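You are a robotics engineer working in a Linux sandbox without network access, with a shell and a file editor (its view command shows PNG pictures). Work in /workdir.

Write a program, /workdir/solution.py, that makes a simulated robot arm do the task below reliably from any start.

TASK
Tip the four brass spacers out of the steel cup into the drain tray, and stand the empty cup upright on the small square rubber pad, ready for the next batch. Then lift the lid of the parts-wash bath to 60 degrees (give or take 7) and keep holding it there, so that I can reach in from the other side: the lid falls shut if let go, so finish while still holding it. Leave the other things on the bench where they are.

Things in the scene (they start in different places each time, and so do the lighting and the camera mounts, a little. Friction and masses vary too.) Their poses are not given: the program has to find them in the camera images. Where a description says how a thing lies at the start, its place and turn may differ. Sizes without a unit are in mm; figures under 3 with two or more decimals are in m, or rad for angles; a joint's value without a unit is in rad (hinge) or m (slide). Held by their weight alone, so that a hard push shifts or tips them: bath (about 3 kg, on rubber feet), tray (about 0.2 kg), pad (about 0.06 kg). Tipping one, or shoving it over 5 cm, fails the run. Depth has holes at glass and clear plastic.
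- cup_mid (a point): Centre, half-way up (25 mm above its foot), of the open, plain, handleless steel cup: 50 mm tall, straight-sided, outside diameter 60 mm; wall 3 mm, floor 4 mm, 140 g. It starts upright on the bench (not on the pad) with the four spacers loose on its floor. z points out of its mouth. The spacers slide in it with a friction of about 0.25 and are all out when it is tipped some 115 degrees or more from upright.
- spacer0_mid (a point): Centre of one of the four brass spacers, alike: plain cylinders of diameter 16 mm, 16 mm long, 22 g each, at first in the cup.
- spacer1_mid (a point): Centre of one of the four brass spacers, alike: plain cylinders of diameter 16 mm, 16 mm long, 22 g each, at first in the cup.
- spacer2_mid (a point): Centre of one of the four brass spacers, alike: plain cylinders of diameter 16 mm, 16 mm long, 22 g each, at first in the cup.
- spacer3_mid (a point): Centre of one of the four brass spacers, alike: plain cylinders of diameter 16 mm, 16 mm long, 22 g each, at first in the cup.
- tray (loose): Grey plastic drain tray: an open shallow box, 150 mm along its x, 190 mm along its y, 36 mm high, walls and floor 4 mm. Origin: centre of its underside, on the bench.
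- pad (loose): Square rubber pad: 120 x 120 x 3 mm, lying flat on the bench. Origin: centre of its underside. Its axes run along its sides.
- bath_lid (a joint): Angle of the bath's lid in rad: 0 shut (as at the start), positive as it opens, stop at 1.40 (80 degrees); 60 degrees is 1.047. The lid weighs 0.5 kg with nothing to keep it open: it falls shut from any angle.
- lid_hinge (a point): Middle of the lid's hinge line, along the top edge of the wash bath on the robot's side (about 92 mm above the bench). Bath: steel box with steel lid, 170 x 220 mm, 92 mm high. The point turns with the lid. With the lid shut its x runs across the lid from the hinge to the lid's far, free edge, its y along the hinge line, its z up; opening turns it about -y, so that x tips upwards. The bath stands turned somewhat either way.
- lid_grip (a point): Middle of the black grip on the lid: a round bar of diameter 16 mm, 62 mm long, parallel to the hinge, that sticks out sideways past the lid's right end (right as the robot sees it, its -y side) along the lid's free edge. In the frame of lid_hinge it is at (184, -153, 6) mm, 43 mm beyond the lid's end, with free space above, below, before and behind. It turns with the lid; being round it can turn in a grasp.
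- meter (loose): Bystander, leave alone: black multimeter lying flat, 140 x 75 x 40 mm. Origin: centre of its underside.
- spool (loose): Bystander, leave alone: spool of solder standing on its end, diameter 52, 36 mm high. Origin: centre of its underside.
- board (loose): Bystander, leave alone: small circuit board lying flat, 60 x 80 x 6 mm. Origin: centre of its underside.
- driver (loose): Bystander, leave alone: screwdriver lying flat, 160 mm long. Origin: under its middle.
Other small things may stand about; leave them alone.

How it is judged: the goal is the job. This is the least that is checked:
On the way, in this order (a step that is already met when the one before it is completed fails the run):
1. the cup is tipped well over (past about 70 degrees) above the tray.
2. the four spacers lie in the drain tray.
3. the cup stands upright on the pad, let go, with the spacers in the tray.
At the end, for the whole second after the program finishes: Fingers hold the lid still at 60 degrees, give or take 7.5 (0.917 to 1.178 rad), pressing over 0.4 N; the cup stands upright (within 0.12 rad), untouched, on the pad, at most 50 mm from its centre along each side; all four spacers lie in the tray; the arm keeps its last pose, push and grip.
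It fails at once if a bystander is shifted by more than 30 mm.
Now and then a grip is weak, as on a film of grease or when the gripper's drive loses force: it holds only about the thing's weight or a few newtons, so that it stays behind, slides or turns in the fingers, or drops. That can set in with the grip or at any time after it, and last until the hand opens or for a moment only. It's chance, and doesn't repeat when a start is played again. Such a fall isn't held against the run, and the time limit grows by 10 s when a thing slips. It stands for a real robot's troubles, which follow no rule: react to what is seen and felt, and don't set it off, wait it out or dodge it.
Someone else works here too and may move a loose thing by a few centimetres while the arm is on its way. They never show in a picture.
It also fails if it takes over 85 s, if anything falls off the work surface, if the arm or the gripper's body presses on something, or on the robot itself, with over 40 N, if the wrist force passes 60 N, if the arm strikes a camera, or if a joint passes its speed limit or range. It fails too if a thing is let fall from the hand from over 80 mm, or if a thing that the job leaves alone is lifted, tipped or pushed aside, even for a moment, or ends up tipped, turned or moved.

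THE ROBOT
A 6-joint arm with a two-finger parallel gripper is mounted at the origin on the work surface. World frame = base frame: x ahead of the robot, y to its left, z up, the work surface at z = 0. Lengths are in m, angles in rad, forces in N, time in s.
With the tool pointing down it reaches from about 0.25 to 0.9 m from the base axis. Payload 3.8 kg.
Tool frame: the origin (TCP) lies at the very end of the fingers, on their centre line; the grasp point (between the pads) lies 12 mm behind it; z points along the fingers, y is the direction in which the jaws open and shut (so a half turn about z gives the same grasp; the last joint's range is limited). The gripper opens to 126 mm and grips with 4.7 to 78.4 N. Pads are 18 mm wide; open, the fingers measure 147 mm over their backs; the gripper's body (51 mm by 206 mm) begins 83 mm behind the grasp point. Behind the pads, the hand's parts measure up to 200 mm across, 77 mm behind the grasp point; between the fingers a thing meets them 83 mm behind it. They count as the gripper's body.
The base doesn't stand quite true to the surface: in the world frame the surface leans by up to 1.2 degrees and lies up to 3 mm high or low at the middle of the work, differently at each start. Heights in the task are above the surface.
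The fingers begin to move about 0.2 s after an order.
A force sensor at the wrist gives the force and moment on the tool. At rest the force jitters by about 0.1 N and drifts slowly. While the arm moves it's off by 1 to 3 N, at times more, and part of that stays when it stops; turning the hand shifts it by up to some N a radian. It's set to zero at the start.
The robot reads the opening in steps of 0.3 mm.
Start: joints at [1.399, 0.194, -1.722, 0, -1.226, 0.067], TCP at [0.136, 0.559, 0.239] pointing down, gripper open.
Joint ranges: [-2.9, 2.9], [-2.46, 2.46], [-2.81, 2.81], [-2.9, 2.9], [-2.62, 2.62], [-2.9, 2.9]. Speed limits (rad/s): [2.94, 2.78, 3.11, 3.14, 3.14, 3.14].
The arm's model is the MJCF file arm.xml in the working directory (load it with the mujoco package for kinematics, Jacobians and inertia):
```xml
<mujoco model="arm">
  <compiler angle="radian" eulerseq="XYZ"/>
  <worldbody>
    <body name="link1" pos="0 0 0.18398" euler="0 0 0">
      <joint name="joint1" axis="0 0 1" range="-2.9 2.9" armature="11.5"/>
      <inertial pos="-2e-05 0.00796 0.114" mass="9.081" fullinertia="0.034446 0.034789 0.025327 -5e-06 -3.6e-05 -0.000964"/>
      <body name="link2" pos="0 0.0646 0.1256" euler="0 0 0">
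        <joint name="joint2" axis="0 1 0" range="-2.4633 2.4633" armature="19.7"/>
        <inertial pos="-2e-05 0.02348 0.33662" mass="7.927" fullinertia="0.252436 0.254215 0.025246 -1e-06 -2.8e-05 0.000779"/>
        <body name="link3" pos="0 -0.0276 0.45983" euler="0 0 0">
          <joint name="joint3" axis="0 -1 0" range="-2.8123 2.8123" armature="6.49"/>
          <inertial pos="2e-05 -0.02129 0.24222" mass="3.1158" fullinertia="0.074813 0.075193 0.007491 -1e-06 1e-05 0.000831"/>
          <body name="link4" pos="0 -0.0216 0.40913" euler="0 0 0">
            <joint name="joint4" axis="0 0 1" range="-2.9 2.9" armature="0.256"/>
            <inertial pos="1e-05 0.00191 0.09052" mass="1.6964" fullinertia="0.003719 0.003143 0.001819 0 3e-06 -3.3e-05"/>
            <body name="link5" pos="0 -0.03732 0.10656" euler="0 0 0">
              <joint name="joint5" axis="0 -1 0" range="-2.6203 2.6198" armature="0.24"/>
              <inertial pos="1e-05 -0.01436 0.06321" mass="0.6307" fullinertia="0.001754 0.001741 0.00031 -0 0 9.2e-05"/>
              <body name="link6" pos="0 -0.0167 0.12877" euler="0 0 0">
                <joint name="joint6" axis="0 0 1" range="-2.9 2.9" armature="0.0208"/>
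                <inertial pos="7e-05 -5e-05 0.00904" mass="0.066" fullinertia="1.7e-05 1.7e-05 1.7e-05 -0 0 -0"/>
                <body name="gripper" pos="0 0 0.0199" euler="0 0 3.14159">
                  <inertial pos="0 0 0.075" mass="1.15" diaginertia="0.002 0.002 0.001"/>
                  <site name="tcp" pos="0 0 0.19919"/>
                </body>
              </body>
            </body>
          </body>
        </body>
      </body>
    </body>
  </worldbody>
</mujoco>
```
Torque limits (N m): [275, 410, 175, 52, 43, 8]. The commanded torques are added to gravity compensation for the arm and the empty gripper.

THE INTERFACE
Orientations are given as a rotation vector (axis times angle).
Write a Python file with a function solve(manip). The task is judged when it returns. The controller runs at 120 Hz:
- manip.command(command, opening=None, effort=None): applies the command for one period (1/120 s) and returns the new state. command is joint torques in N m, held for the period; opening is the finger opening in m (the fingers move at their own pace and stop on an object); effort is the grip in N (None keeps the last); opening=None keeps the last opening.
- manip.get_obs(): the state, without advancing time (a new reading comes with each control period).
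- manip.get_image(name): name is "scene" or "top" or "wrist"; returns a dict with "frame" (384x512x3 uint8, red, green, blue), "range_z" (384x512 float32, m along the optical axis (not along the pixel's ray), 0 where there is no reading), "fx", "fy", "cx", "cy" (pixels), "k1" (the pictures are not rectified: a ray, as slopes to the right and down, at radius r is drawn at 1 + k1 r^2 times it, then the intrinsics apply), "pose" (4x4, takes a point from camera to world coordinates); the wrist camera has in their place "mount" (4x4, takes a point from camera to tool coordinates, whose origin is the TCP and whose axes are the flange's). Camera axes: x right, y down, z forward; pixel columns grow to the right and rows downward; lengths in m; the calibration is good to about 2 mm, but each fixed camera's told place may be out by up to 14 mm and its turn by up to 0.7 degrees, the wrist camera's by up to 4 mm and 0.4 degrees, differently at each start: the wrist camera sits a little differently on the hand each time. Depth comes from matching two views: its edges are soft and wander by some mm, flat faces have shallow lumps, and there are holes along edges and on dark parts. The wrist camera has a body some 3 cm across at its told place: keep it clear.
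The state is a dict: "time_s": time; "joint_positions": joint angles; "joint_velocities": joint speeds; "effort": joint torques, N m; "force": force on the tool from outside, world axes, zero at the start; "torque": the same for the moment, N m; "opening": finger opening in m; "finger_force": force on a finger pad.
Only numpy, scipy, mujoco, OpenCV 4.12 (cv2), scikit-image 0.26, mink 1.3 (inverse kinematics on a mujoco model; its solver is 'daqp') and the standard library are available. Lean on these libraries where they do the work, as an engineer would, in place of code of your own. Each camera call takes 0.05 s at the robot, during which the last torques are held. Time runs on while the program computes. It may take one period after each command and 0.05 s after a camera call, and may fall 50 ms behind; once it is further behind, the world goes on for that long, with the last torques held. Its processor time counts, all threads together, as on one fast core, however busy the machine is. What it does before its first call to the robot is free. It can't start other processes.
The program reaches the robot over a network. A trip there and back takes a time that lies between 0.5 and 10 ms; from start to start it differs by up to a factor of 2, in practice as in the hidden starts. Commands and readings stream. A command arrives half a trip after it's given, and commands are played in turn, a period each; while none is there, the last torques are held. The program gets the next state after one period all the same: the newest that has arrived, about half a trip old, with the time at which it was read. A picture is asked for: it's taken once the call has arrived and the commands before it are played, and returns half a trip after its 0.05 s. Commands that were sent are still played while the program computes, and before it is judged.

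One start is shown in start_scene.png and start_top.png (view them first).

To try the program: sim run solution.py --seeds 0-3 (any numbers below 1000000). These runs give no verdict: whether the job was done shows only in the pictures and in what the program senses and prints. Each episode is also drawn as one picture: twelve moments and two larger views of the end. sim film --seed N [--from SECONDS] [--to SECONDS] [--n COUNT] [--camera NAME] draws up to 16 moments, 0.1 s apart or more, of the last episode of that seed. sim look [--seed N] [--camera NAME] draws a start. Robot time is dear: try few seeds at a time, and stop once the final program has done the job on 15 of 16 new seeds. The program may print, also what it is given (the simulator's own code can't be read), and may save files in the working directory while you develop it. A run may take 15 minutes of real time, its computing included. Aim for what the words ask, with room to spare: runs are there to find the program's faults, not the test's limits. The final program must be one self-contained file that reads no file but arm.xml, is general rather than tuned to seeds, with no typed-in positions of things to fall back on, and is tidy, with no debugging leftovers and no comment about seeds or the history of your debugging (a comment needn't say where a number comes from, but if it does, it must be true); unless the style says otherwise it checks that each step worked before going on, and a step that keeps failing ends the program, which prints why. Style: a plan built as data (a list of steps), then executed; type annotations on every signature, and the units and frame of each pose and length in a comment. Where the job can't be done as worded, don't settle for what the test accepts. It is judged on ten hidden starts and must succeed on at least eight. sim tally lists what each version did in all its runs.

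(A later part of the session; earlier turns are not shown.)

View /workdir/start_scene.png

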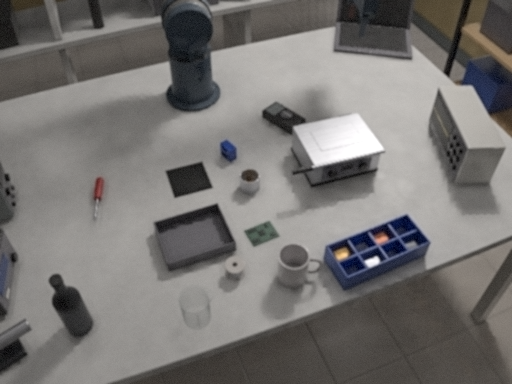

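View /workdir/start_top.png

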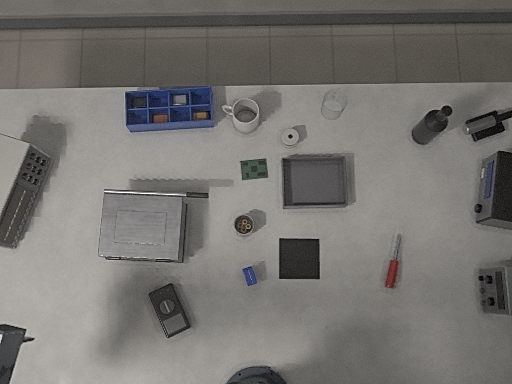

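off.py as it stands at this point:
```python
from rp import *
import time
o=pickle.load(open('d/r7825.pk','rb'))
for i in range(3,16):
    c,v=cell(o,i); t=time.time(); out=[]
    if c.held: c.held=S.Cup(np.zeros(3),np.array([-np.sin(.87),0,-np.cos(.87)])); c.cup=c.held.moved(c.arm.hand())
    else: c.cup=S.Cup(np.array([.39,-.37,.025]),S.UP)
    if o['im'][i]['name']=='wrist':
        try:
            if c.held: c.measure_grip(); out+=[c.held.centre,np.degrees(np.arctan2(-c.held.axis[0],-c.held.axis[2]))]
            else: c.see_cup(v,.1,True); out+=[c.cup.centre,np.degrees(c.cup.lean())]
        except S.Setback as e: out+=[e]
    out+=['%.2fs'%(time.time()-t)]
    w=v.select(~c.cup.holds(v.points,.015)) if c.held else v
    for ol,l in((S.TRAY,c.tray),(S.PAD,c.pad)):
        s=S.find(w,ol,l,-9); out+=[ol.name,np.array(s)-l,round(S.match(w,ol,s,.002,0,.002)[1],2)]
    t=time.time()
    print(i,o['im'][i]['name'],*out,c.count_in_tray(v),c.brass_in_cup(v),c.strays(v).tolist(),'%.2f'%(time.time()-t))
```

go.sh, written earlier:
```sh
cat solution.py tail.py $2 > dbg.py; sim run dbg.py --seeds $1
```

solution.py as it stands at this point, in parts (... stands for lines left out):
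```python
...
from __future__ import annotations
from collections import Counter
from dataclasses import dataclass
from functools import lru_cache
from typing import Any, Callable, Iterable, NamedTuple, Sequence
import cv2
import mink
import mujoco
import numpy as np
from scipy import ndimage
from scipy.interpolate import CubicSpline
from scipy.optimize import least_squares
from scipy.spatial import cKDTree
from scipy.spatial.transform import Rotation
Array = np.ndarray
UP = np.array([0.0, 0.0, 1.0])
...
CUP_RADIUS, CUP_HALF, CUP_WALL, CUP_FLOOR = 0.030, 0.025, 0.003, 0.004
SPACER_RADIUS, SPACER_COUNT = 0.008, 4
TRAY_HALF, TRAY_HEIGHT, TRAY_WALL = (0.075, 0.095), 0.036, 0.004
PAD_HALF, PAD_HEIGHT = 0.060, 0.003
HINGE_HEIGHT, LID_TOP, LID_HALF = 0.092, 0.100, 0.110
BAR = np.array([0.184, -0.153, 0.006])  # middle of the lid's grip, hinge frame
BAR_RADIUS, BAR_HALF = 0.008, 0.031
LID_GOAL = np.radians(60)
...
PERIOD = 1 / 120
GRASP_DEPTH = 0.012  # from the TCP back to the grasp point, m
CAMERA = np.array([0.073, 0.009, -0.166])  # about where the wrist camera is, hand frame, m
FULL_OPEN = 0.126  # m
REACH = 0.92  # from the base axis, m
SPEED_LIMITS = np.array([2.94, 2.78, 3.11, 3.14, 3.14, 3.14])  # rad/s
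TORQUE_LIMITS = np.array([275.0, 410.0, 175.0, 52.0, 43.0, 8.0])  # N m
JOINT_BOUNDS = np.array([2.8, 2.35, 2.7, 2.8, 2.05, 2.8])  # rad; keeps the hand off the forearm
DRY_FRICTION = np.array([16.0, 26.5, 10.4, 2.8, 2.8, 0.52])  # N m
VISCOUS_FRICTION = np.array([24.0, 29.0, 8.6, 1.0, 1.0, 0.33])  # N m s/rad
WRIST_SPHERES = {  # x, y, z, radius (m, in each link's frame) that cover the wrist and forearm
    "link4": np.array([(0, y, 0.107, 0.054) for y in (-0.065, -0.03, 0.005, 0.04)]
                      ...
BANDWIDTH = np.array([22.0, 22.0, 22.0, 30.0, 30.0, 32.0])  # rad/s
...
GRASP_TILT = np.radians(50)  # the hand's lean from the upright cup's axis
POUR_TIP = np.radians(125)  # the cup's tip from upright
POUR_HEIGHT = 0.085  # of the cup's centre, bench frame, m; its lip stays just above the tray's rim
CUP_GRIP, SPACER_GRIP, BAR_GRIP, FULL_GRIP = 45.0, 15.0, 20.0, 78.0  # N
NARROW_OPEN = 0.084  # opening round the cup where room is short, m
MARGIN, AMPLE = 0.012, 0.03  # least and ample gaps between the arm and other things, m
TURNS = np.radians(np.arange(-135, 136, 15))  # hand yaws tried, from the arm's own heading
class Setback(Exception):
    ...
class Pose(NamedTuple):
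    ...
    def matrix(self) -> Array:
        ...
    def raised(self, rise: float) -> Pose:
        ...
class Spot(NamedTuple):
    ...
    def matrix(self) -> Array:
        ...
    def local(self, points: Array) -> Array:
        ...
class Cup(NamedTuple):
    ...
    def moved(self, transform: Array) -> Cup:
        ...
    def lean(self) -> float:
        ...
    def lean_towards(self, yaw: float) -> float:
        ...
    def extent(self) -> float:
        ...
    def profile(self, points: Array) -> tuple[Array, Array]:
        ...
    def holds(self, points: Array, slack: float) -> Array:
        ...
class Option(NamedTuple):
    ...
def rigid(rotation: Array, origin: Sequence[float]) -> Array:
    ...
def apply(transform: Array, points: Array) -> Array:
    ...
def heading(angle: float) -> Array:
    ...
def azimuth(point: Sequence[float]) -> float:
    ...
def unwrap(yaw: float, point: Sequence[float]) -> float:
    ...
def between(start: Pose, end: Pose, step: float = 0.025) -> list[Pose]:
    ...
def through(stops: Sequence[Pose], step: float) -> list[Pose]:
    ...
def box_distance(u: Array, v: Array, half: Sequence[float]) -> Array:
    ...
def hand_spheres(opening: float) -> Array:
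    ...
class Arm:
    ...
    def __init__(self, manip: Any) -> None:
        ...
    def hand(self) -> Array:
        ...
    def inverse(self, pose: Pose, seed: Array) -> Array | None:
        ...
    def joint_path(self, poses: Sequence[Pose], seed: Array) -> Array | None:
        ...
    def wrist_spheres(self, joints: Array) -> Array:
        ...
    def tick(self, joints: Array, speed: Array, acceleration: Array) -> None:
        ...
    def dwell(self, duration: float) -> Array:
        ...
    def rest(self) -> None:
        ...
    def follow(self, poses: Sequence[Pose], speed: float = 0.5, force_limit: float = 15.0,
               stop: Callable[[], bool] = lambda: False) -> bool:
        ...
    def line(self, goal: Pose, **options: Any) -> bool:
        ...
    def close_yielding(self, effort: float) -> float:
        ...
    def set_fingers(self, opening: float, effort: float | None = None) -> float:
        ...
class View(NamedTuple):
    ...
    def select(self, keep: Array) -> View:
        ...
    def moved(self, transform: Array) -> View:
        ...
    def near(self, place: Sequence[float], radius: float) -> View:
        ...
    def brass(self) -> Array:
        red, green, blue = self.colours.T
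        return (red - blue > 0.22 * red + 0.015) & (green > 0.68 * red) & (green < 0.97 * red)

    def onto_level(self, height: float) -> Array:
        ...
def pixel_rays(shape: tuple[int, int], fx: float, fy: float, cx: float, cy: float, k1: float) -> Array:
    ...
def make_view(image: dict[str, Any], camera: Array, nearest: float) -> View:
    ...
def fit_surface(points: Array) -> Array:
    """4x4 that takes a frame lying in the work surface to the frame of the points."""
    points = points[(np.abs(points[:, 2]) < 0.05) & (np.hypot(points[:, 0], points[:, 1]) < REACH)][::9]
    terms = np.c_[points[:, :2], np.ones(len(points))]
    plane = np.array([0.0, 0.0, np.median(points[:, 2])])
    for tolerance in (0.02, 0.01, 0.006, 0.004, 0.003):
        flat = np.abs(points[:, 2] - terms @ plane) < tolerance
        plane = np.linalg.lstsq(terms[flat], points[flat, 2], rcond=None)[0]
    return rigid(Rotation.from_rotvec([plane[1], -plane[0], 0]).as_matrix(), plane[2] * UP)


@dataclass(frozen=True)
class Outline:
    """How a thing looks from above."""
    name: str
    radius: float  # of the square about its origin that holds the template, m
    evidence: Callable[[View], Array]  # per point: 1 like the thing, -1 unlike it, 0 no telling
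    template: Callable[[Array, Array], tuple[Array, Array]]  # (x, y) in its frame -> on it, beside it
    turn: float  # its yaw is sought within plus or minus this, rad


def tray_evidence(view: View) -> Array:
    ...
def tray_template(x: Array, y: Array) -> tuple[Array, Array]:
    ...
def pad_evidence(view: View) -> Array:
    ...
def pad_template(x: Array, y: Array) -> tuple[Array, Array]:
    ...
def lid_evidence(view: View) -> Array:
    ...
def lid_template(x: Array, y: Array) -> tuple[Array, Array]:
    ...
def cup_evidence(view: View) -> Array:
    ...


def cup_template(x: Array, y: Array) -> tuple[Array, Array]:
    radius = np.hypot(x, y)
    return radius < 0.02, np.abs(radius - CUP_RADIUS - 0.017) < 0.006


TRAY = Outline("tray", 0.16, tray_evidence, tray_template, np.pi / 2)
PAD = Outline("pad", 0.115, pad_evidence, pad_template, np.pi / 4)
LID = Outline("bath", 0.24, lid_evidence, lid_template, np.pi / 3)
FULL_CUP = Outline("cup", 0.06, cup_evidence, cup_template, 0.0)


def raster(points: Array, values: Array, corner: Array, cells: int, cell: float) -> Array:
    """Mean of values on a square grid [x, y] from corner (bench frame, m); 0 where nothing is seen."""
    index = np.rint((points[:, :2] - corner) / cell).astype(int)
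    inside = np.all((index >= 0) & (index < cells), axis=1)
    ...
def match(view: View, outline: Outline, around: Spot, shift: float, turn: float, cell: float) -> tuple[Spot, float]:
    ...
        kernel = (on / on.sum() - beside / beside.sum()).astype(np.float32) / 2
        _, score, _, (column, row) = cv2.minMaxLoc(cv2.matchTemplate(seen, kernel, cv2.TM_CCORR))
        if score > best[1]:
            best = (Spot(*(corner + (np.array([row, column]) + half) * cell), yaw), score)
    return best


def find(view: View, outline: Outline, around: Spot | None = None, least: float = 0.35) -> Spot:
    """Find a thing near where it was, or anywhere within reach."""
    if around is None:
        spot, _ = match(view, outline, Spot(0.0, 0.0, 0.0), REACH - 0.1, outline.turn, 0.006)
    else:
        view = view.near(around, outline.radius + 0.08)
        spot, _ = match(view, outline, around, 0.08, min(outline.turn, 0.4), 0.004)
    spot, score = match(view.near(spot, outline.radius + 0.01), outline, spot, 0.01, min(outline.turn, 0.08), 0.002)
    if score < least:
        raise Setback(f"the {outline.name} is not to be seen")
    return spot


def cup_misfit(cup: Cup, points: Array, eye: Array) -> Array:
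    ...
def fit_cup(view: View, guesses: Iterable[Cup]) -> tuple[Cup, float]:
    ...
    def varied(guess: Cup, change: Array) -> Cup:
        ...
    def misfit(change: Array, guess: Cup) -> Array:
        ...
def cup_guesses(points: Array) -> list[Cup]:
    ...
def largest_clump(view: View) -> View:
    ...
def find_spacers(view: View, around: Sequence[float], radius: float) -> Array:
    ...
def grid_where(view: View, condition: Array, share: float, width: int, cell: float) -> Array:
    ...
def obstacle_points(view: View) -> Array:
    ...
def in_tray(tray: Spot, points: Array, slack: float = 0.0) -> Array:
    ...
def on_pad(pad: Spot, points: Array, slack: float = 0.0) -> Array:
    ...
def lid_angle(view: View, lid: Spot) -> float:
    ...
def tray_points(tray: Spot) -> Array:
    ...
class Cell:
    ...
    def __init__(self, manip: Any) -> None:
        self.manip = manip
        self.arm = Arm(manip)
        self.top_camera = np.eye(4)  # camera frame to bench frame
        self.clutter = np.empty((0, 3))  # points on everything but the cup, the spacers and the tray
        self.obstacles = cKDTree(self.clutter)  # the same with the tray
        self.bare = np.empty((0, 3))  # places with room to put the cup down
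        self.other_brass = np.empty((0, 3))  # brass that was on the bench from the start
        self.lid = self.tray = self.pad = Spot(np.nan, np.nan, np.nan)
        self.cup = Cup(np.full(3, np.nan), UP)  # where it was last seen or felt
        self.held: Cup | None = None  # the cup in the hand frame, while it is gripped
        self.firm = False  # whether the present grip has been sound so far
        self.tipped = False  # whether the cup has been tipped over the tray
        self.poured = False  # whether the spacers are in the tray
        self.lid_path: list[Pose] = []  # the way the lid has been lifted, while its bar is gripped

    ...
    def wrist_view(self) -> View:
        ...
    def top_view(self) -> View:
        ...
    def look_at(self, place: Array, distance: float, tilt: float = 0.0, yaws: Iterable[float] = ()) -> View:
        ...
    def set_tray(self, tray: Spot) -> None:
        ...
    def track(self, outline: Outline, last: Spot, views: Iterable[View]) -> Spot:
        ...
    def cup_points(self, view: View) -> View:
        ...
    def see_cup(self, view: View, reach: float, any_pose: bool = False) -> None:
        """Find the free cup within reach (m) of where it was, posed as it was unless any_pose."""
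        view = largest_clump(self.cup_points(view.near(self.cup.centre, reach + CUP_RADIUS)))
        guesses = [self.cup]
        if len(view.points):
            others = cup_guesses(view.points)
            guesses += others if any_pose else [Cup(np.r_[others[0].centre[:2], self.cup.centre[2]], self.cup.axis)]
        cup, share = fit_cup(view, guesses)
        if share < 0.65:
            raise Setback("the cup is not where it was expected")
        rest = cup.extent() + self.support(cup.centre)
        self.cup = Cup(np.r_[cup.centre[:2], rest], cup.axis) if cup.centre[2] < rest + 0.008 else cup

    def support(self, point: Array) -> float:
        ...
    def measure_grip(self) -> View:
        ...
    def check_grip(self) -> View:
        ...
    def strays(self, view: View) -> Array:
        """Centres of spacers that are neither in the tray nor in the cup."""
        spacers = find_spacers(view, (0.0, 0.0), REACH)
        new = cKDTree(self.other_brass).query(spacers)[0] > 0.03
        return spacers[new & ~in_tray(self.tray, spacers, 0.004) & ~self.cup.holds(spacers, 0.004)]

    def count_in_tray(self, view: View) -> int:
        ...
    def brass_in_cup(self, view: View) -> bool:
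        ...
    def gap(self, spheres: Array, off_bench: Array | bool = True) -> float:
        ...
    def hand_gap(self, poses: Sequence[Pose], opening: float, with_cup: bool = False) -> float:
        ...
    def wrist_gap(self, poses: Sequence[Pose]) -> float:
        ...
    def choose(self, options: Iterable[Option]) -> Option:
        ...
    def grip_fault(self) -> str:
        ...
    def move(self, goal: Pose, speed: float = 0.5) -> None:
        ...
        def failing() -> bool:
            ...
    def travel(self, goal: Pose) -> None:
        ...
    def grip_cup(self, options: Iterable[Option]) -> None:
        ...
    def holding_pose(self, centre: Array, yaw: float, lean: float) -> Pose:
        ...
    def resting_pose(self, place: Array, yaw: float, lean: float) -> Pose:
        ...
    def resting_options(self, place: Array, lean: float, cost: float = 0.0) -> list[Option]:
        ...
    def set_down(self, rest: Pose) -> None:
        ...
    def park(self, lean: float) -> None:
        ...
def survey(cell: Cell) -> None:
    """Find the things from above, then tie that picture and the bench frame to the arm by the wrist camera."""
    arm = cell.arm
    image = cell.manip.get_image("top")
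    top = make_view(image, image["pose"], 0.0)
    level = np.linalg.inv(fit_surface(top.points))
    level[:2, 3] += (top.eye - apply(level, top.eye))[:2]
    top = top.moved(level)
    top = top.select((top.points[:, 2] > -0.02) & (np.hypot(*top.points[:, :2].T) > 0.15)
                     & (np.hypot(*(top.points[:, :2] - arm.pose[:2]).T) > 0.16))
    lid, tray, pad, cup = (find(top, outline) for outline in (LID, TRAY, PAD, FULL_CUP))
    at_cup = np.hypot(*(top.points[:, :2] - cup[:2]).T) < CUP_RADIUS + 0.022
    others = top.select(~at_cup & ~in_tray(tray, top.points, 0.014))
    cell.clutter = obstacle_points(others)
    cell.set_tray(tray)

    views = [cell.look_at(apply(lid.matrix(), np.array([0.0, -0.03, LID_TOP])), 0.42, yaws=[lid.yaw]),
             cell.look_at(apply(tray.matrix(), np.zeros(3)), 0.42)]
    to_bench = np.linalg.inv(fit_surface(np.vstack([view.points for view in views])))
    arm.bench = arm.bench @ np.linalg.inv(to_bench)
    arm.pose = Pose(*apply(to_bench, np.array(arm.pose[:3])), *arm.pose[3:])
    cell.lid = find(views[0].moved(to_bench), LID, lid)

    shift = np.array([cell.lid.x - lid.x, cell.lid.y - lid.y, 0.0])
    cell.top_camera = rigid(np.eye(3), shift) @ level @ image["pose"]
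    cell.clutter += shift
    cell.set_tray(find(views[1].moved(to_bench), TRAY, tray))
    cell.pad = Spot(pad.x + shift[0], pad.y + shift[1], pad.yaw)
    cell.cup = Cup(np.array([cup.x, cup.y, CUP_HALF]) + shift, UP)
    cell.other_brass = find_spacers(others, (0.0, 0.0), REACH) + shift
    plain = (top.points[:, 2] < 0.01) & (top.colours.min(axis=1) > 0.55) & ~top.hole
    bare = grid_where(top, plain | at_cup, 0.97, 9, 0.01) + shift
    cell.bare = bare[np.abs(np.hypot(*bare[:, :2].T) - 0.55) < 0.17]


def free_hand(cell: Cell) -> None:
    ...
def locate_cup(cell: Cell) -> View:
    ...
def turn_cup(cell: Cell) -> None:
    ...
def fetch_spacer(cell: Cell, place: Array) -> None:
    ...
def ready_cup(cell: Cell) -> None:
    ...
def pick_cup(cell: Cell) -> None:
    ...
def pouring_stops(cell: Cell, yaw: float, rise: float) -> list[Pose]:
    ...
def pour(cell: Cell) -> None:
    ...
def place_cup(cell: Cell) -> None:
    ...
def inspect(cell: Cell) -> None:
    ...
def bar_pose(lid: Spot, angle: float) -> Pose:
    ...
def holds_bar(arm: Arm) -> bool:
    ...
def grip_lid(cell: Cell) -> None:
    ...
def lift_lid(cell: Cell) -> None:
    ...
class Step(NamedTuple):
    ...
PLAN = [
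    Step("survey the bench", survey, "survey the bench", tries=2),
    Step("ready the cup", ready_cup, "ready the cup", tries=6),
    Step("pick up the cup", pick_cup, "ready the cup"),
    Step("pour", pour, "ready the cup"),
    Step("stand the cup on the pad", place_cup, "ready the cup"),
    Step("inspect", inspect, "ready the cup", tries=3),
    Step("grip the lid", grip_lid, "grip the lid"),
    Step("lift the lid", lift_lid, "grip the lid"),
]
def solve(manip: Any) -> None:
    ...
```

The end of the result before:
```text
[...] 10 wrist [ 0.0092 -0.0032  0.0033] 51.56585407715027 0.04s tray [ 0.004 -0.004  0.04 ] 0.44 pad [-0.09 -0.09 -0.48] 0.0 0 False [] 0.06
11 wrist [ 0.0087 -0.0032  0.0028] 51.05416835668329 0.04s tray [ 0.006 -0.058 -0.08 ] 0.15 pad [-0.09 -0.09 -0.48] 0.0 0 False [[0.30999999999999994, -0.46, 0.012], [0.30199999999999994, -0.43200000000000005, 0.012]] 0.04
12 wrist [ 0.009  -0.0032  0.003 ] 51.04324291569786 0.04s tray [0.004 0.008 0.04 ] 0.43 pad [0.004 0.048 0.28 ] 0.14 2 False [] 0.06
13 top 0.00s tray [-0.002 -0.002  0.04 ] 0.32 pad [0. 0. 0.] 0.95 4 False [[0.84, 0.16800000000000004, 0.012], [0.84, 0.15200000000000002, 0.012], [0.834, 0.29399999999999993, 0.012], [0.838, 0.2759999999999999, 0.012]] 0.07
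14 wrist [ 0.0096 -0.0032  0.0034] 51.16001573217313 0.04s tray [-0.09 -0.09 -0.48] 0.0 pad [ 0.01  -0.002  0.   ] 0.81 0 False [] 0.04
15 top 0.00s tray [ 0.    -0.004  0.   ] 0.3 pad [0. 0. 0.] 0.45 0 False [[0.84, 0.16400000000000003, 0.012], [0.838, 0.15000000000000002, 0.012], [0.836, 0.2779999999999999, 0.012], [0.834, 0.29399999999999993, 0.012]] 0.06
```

```bash
cd /workdir; cat > e.py <<'E'
s=open('solution.py').read()
def rep(a,b,n=1):
    global s
    assert s.count(a)==n,(s.count(a),a); s=s.replace(a,b)
def cut(a,b,new):
    global s
    i=s.index(a); j=s.index(b,i) if b else len(s); s=s[:i]+new+s[j:]
def save(): open('solution.py','w').write(s)
E
python - <<'E'
from e import *
rep("(green > 0.68 * red) & (green < 0.97 * red)","(np.abs(green - blue - 0.58 * (red - blue)) < 0.27 * (red - blue))")
rep("    turn: float  # its yaw is sought within plus or minus this, rad\n","    turn: float  # its yaw is sought within plus or minus this, rad\n    least: float  # the lowest match score that is believed\n")
rep("tray_template, np.pi / 2)","tray_template, np.pi / 2, 0.26)")
rep("pad_template, np.pi / 4)","pad_template, np.pi / 4, 0.45)")
rep("lid_template, np.pi / 3)","lid_template, np.pi / 3, 0.5)")
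rep("cup_template, 0.0)","cup_template, 0.0, 0.2)")
rep(", least: float = 0.35","")
rep("score < least","score < outline.least")
rep("        self.other_brass = np.empty((0, 3))  # brass that was on the bench from the start\n","")
rep("    cell.other_brass = find_spacers(others, (0.0, 0.0), REACH) + shift\n","")
rep("new = cKDTree(self.other_brass).query(spacers)[0] > 0.03","free = self.obstacles.query(spacers)[0] > 0.005")
rep("spacers[new &","spacers[free &")
rep("rest + 0.008","rest + 0.01")
save()
E
python off.py | cut -c1-220; rm d/r*; sh go.sh 1-2
```

```text
seed 1: ran (44.51 s, 3.26 s of it while the program computed)
  peaks (forces smoothed over 0.04 s; joint_speed as a share of its limit): {'wrist_N': 2.17, 'joint_speed': 0.34}
  printed:
      0.0 survey the bench
      0.0  find bath [0.456, 0.368, 0.6465] 0.75
      0.0  find tray [0.58, -0.252, 0.0] 0.50
      0.0  find pad [0.536, 0.08, 0.0] 0.97
      0.0  find cup [0.41, -0.37, 0.0] 0.64
      4.7  find bath [0.434, 0.362, 0.6699] 0.76
      4.7  find tray [0.556, -0.258, -0.04] 0.80
      4.7 ready the cup
      6.0  find tray [0.56, -0.258, -0.0] 0.24
      6.0  find tray [0.54, -0.252, 0.24] 0.10
      6.0  cup [0.3852, -0.3789, 0.0401] lean 1.0 share 0.98 
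      6.0   strays [[0.838, 0.158, 0.012], [0.84, 0.172, 0.012]]
      9.4   strays [[0.842, 0.152, 0.012], [0.818, 0.172, 0.012], [0.842, 0.17, 0.012]]
    9.4 s, ready the cup: there is no room for the hand
      9.4 ready the cup
     12.6  find tray [0.558, -0.26, -0.0] 0.25
     12.6  find tray [0.54, -0.258, 0.24] 0.10
     12.6  cup [0.3851, -0.3785, 0.0398] lean 0.4 share 0.97 
     12.6   strays [[0.84, 0.164, 0.012], [0.84, 0.148, 0.012]]
     16.1   strays [[0.836, 0.17, 0.012], [0.842, 0.15, 0.012]]
    16.1 s, ready the cup: there is no room for the hand
     16.1 ready the cup
     19.3  find tray [0.56, -0.258, -0.0] 0.22
     19.3  find tray [0.54, -0.258, 0.24] 0.10
     19.3  cup [0.3852, -0.3785, 0.0398] lean 0.0 share 0.98 
     19.3   strays [[0.838, 0.164, 0.012], [0.84, 0.152, 0.012]]
     22.9   strays [[0.842, 0.15, 0.012], [0.818, 0.172, 0.012], [0.842, 0.166, 0.012]]
    22.9 s, ready the cup: there is no room for the hand
     22.9 ready the cup
     26.0  find tray [0.56, -0.258, -0.0] 0.21
     26.0  find tray [0.562, -0.344, 0.28] 0.10
     26.0  cup [0.3852, -0.3784, 0.0396] lean 0.4 share 0.99 
     26.0   strays [[0.838, 0.168, 0.012], [0.84, 0.152, 0.012]]
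     29.6   strays [[0.836, 0.172, 0.012], [0.84, 0.148, 0.012]]
    29.6 s, ready the cup: there is no room for the hand
     29.6 ready the cup
     32.8  find tray [0.56, -0.258, 0.04] 0.22
     32.8  find tray [0.562, -0.344, 0.28] 0.10
     32.8  cup [0.3852, -0.3783, 0.0399] lean 1.1 share 0.98 
     32.8   strays [[0.84, 0.162, 0.012], [0.84, 0.148, 0.012]]
     36.3   strays [[0.842, 0.15, 0.012], [0.818, 0.172, 0.012], [0.842, 0.168, 0.012]]
    36.3 s, ready the cup: there is no room for the hand
     36.3 ready the cup
     39.5  find tray [0.56, -0.258, -0.0] 0.26
     39.5  find tray [0.562, -0.342, 0.28] 0.10
     39.5  cup [0.3852, -0.3787, 0.0397] lean 0.5 share 0.98 
     39.5   strays [[0.838, 0.162, 0.012], [0.838, 0.15, 0.012], [0.836, 0.174, 0.012]]
     43.1   strays [[0.836, 0.17, 0.012], [0.842, 0.15, 0.012]]
    43.1 s, ready the cup: there is no room for the hand
    giving up: 'ready the cup' failed 6 times
    saved d/r7825.pk  43.1
seed 2: ran (65.8 s, 2.33 s of it while the program computed)
  peaks (forces smoothed over 0.04 s; joint_speed as a share of its limit): {'wrist_N': 21.26, 'joint_speed': 0.55}; upsets: ['tray was moved 19 mm at 9.0 s']
  printed:
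      0.0 survey the bench
      0.0  find bath [0.484, 0.234, -0.4221] 0.78
      0.0  find tray [0.644, -0.18, -0.1122] 0.56
      0.0  find pad [0.436, -0.358, 0.0] 0.96
      0.0  find cup [0.502, -0.048, 0.0] 0.58
      4.6  find bath [0.478, 0.256, -0.4221] 0.74
      4.6  find tray [0.636, -0.154, -0.1522] 0.77
      4.6 ready the cup
      5.9  find tray [0.636, -0.16, -0.1522] 0.39
      5.9  cup [0.5003, -0.0161, 0.0366] lean 1.3 share 0.98 
      5.9 pick up the cup
      5.9  chose [0.5, -0.02, 0.04, -1.34, 0.87] op 0.126 gap 0.022 0.030
      8.1  cup [0.5021, -0.0127, 0.0321] lean 0.3 share 1.00 
      9.9  cup [0.5025, -0.0124, 0.0266] lean 0.3 share 1.00 
     11.1  cup [0.503, -0.0119, 0.0525] lean 0.6 share 1.00 hand [-2.2  0.1 -1.2] 49.5
     11.1 pour
     11.1  find tray [0.646, -0.162, -0.2722] 0.20
     11.1  chose [0.63, -0.18, 0.09, -1.82, -1.32] op 0.06 gap 0.030 0.030
     13.4  cup [0.6296, -0.1813, 0.0835] lean 0.5 share 1.00 hand [-1.7  0.2 -0.8] 49.8
     13.4  find tray [0.658, -0.148, -0.1522] 0.45
     15.2  cup [0.6533, -0.168, 0.0854] lean 65.0 share 1.00 hand [-3.1  0.2 -2. ] 49.8
     15.2  find tray [0.656, -0.164, -0.1522] 0.45
     18.5  cup [0.65, -0.1871, 0.0852] lean 124.5 share 1.00 hand [-1.7  0.1 -0.8] 49.4
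     21.5  cup [0.6505, -0.1852, 0.0817] lean 0.3 share 0.99 hand [-1.1  0.2 -0.4] 49.5
     21.5   brass_in_cup False
     21.5   count_in_tray 1
     21.5   count_in_tray 4
     21.5 stand the cup on the pad
     21.5  find pad [0.432, -0.334, 0.0] 0.24
     21.5  chose [0.43, -0.34, 0.03, -0.4, 0.86] op 0.084 gap 0.025 0.030
     24.3  cup [0.4293, -0.3367, 0.064] lean 0.1 share 1.00 hand [-1.6 -0.  -0.9] 49.6
     24.3  find pad [0.43, -0.34, 0.0] 0.18
     24.3  find pad [0.434, -0.334, 0.0] 0.82
     27.5 inspect
     28.9  find tray [0.652, -0.17, -0.1522] 0.57
     28.9  cup [0.4334, -0.3351, 0.0327] lean 0.5 share 1.00 
     28.9  find pad [0.434, -0.334, 0.0] 0.82
     30.4  find tray [0.652, -0.164, -0.1522] 0.79
     30.4   count_in_tray 4
     30.4 grip the lid
     32.4  find bath [0.48, 0.256, -0.4221] 0.71
     37.4   close_yielding 0.001432931895805172
     37.4 lift the lid
    37.8 s, lift the lid: the lid resists
     37.8 grip the lid
     41.2  find bath [0.4793, 0.2554, -0.4221] 0.71
     46.2   close_yielding 0.0012586398316432076
     46.2 lift the lid
    47.0 s, lift the lid: the lid resists
     47.0 grip the lid
     50.3  find bath [0.4805, 0.2569, -0.4221] 0.70
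     55.3   close_yielding 0.0010545375104800924
     55.3 lift the lid
    55.7 s, lift the lid: the lid resists
     55.7 grip the lid
     59.1  find bath [0.4794, 0.2545, -0.4221] 0.71
     64.1   close_yielding 0.000983545283727775
     64.1 lift the lid
    64.5 s, lift the lid: the lid resists
    giving up: 'lift the lid' failed 4 times
    saved d/r6563.pk  64.5
seed 1 drawn, picture: /workdir/pics/film_6_1.png
seed 2 drawn, picture: /workdir/pics/film_6_2.png
2 run
Traceback (most recent call last):
  File "/workdir/off.py", line 16, in <module>
    s=S.find(w,ol,l,-9); out+=[ol.name,np.array(s)-l,round(S.match(w,ol,s,.002,0,.002)[1],2)]
TypeError: find() takes from 2 to 3 positional arguments but 4 were given
```

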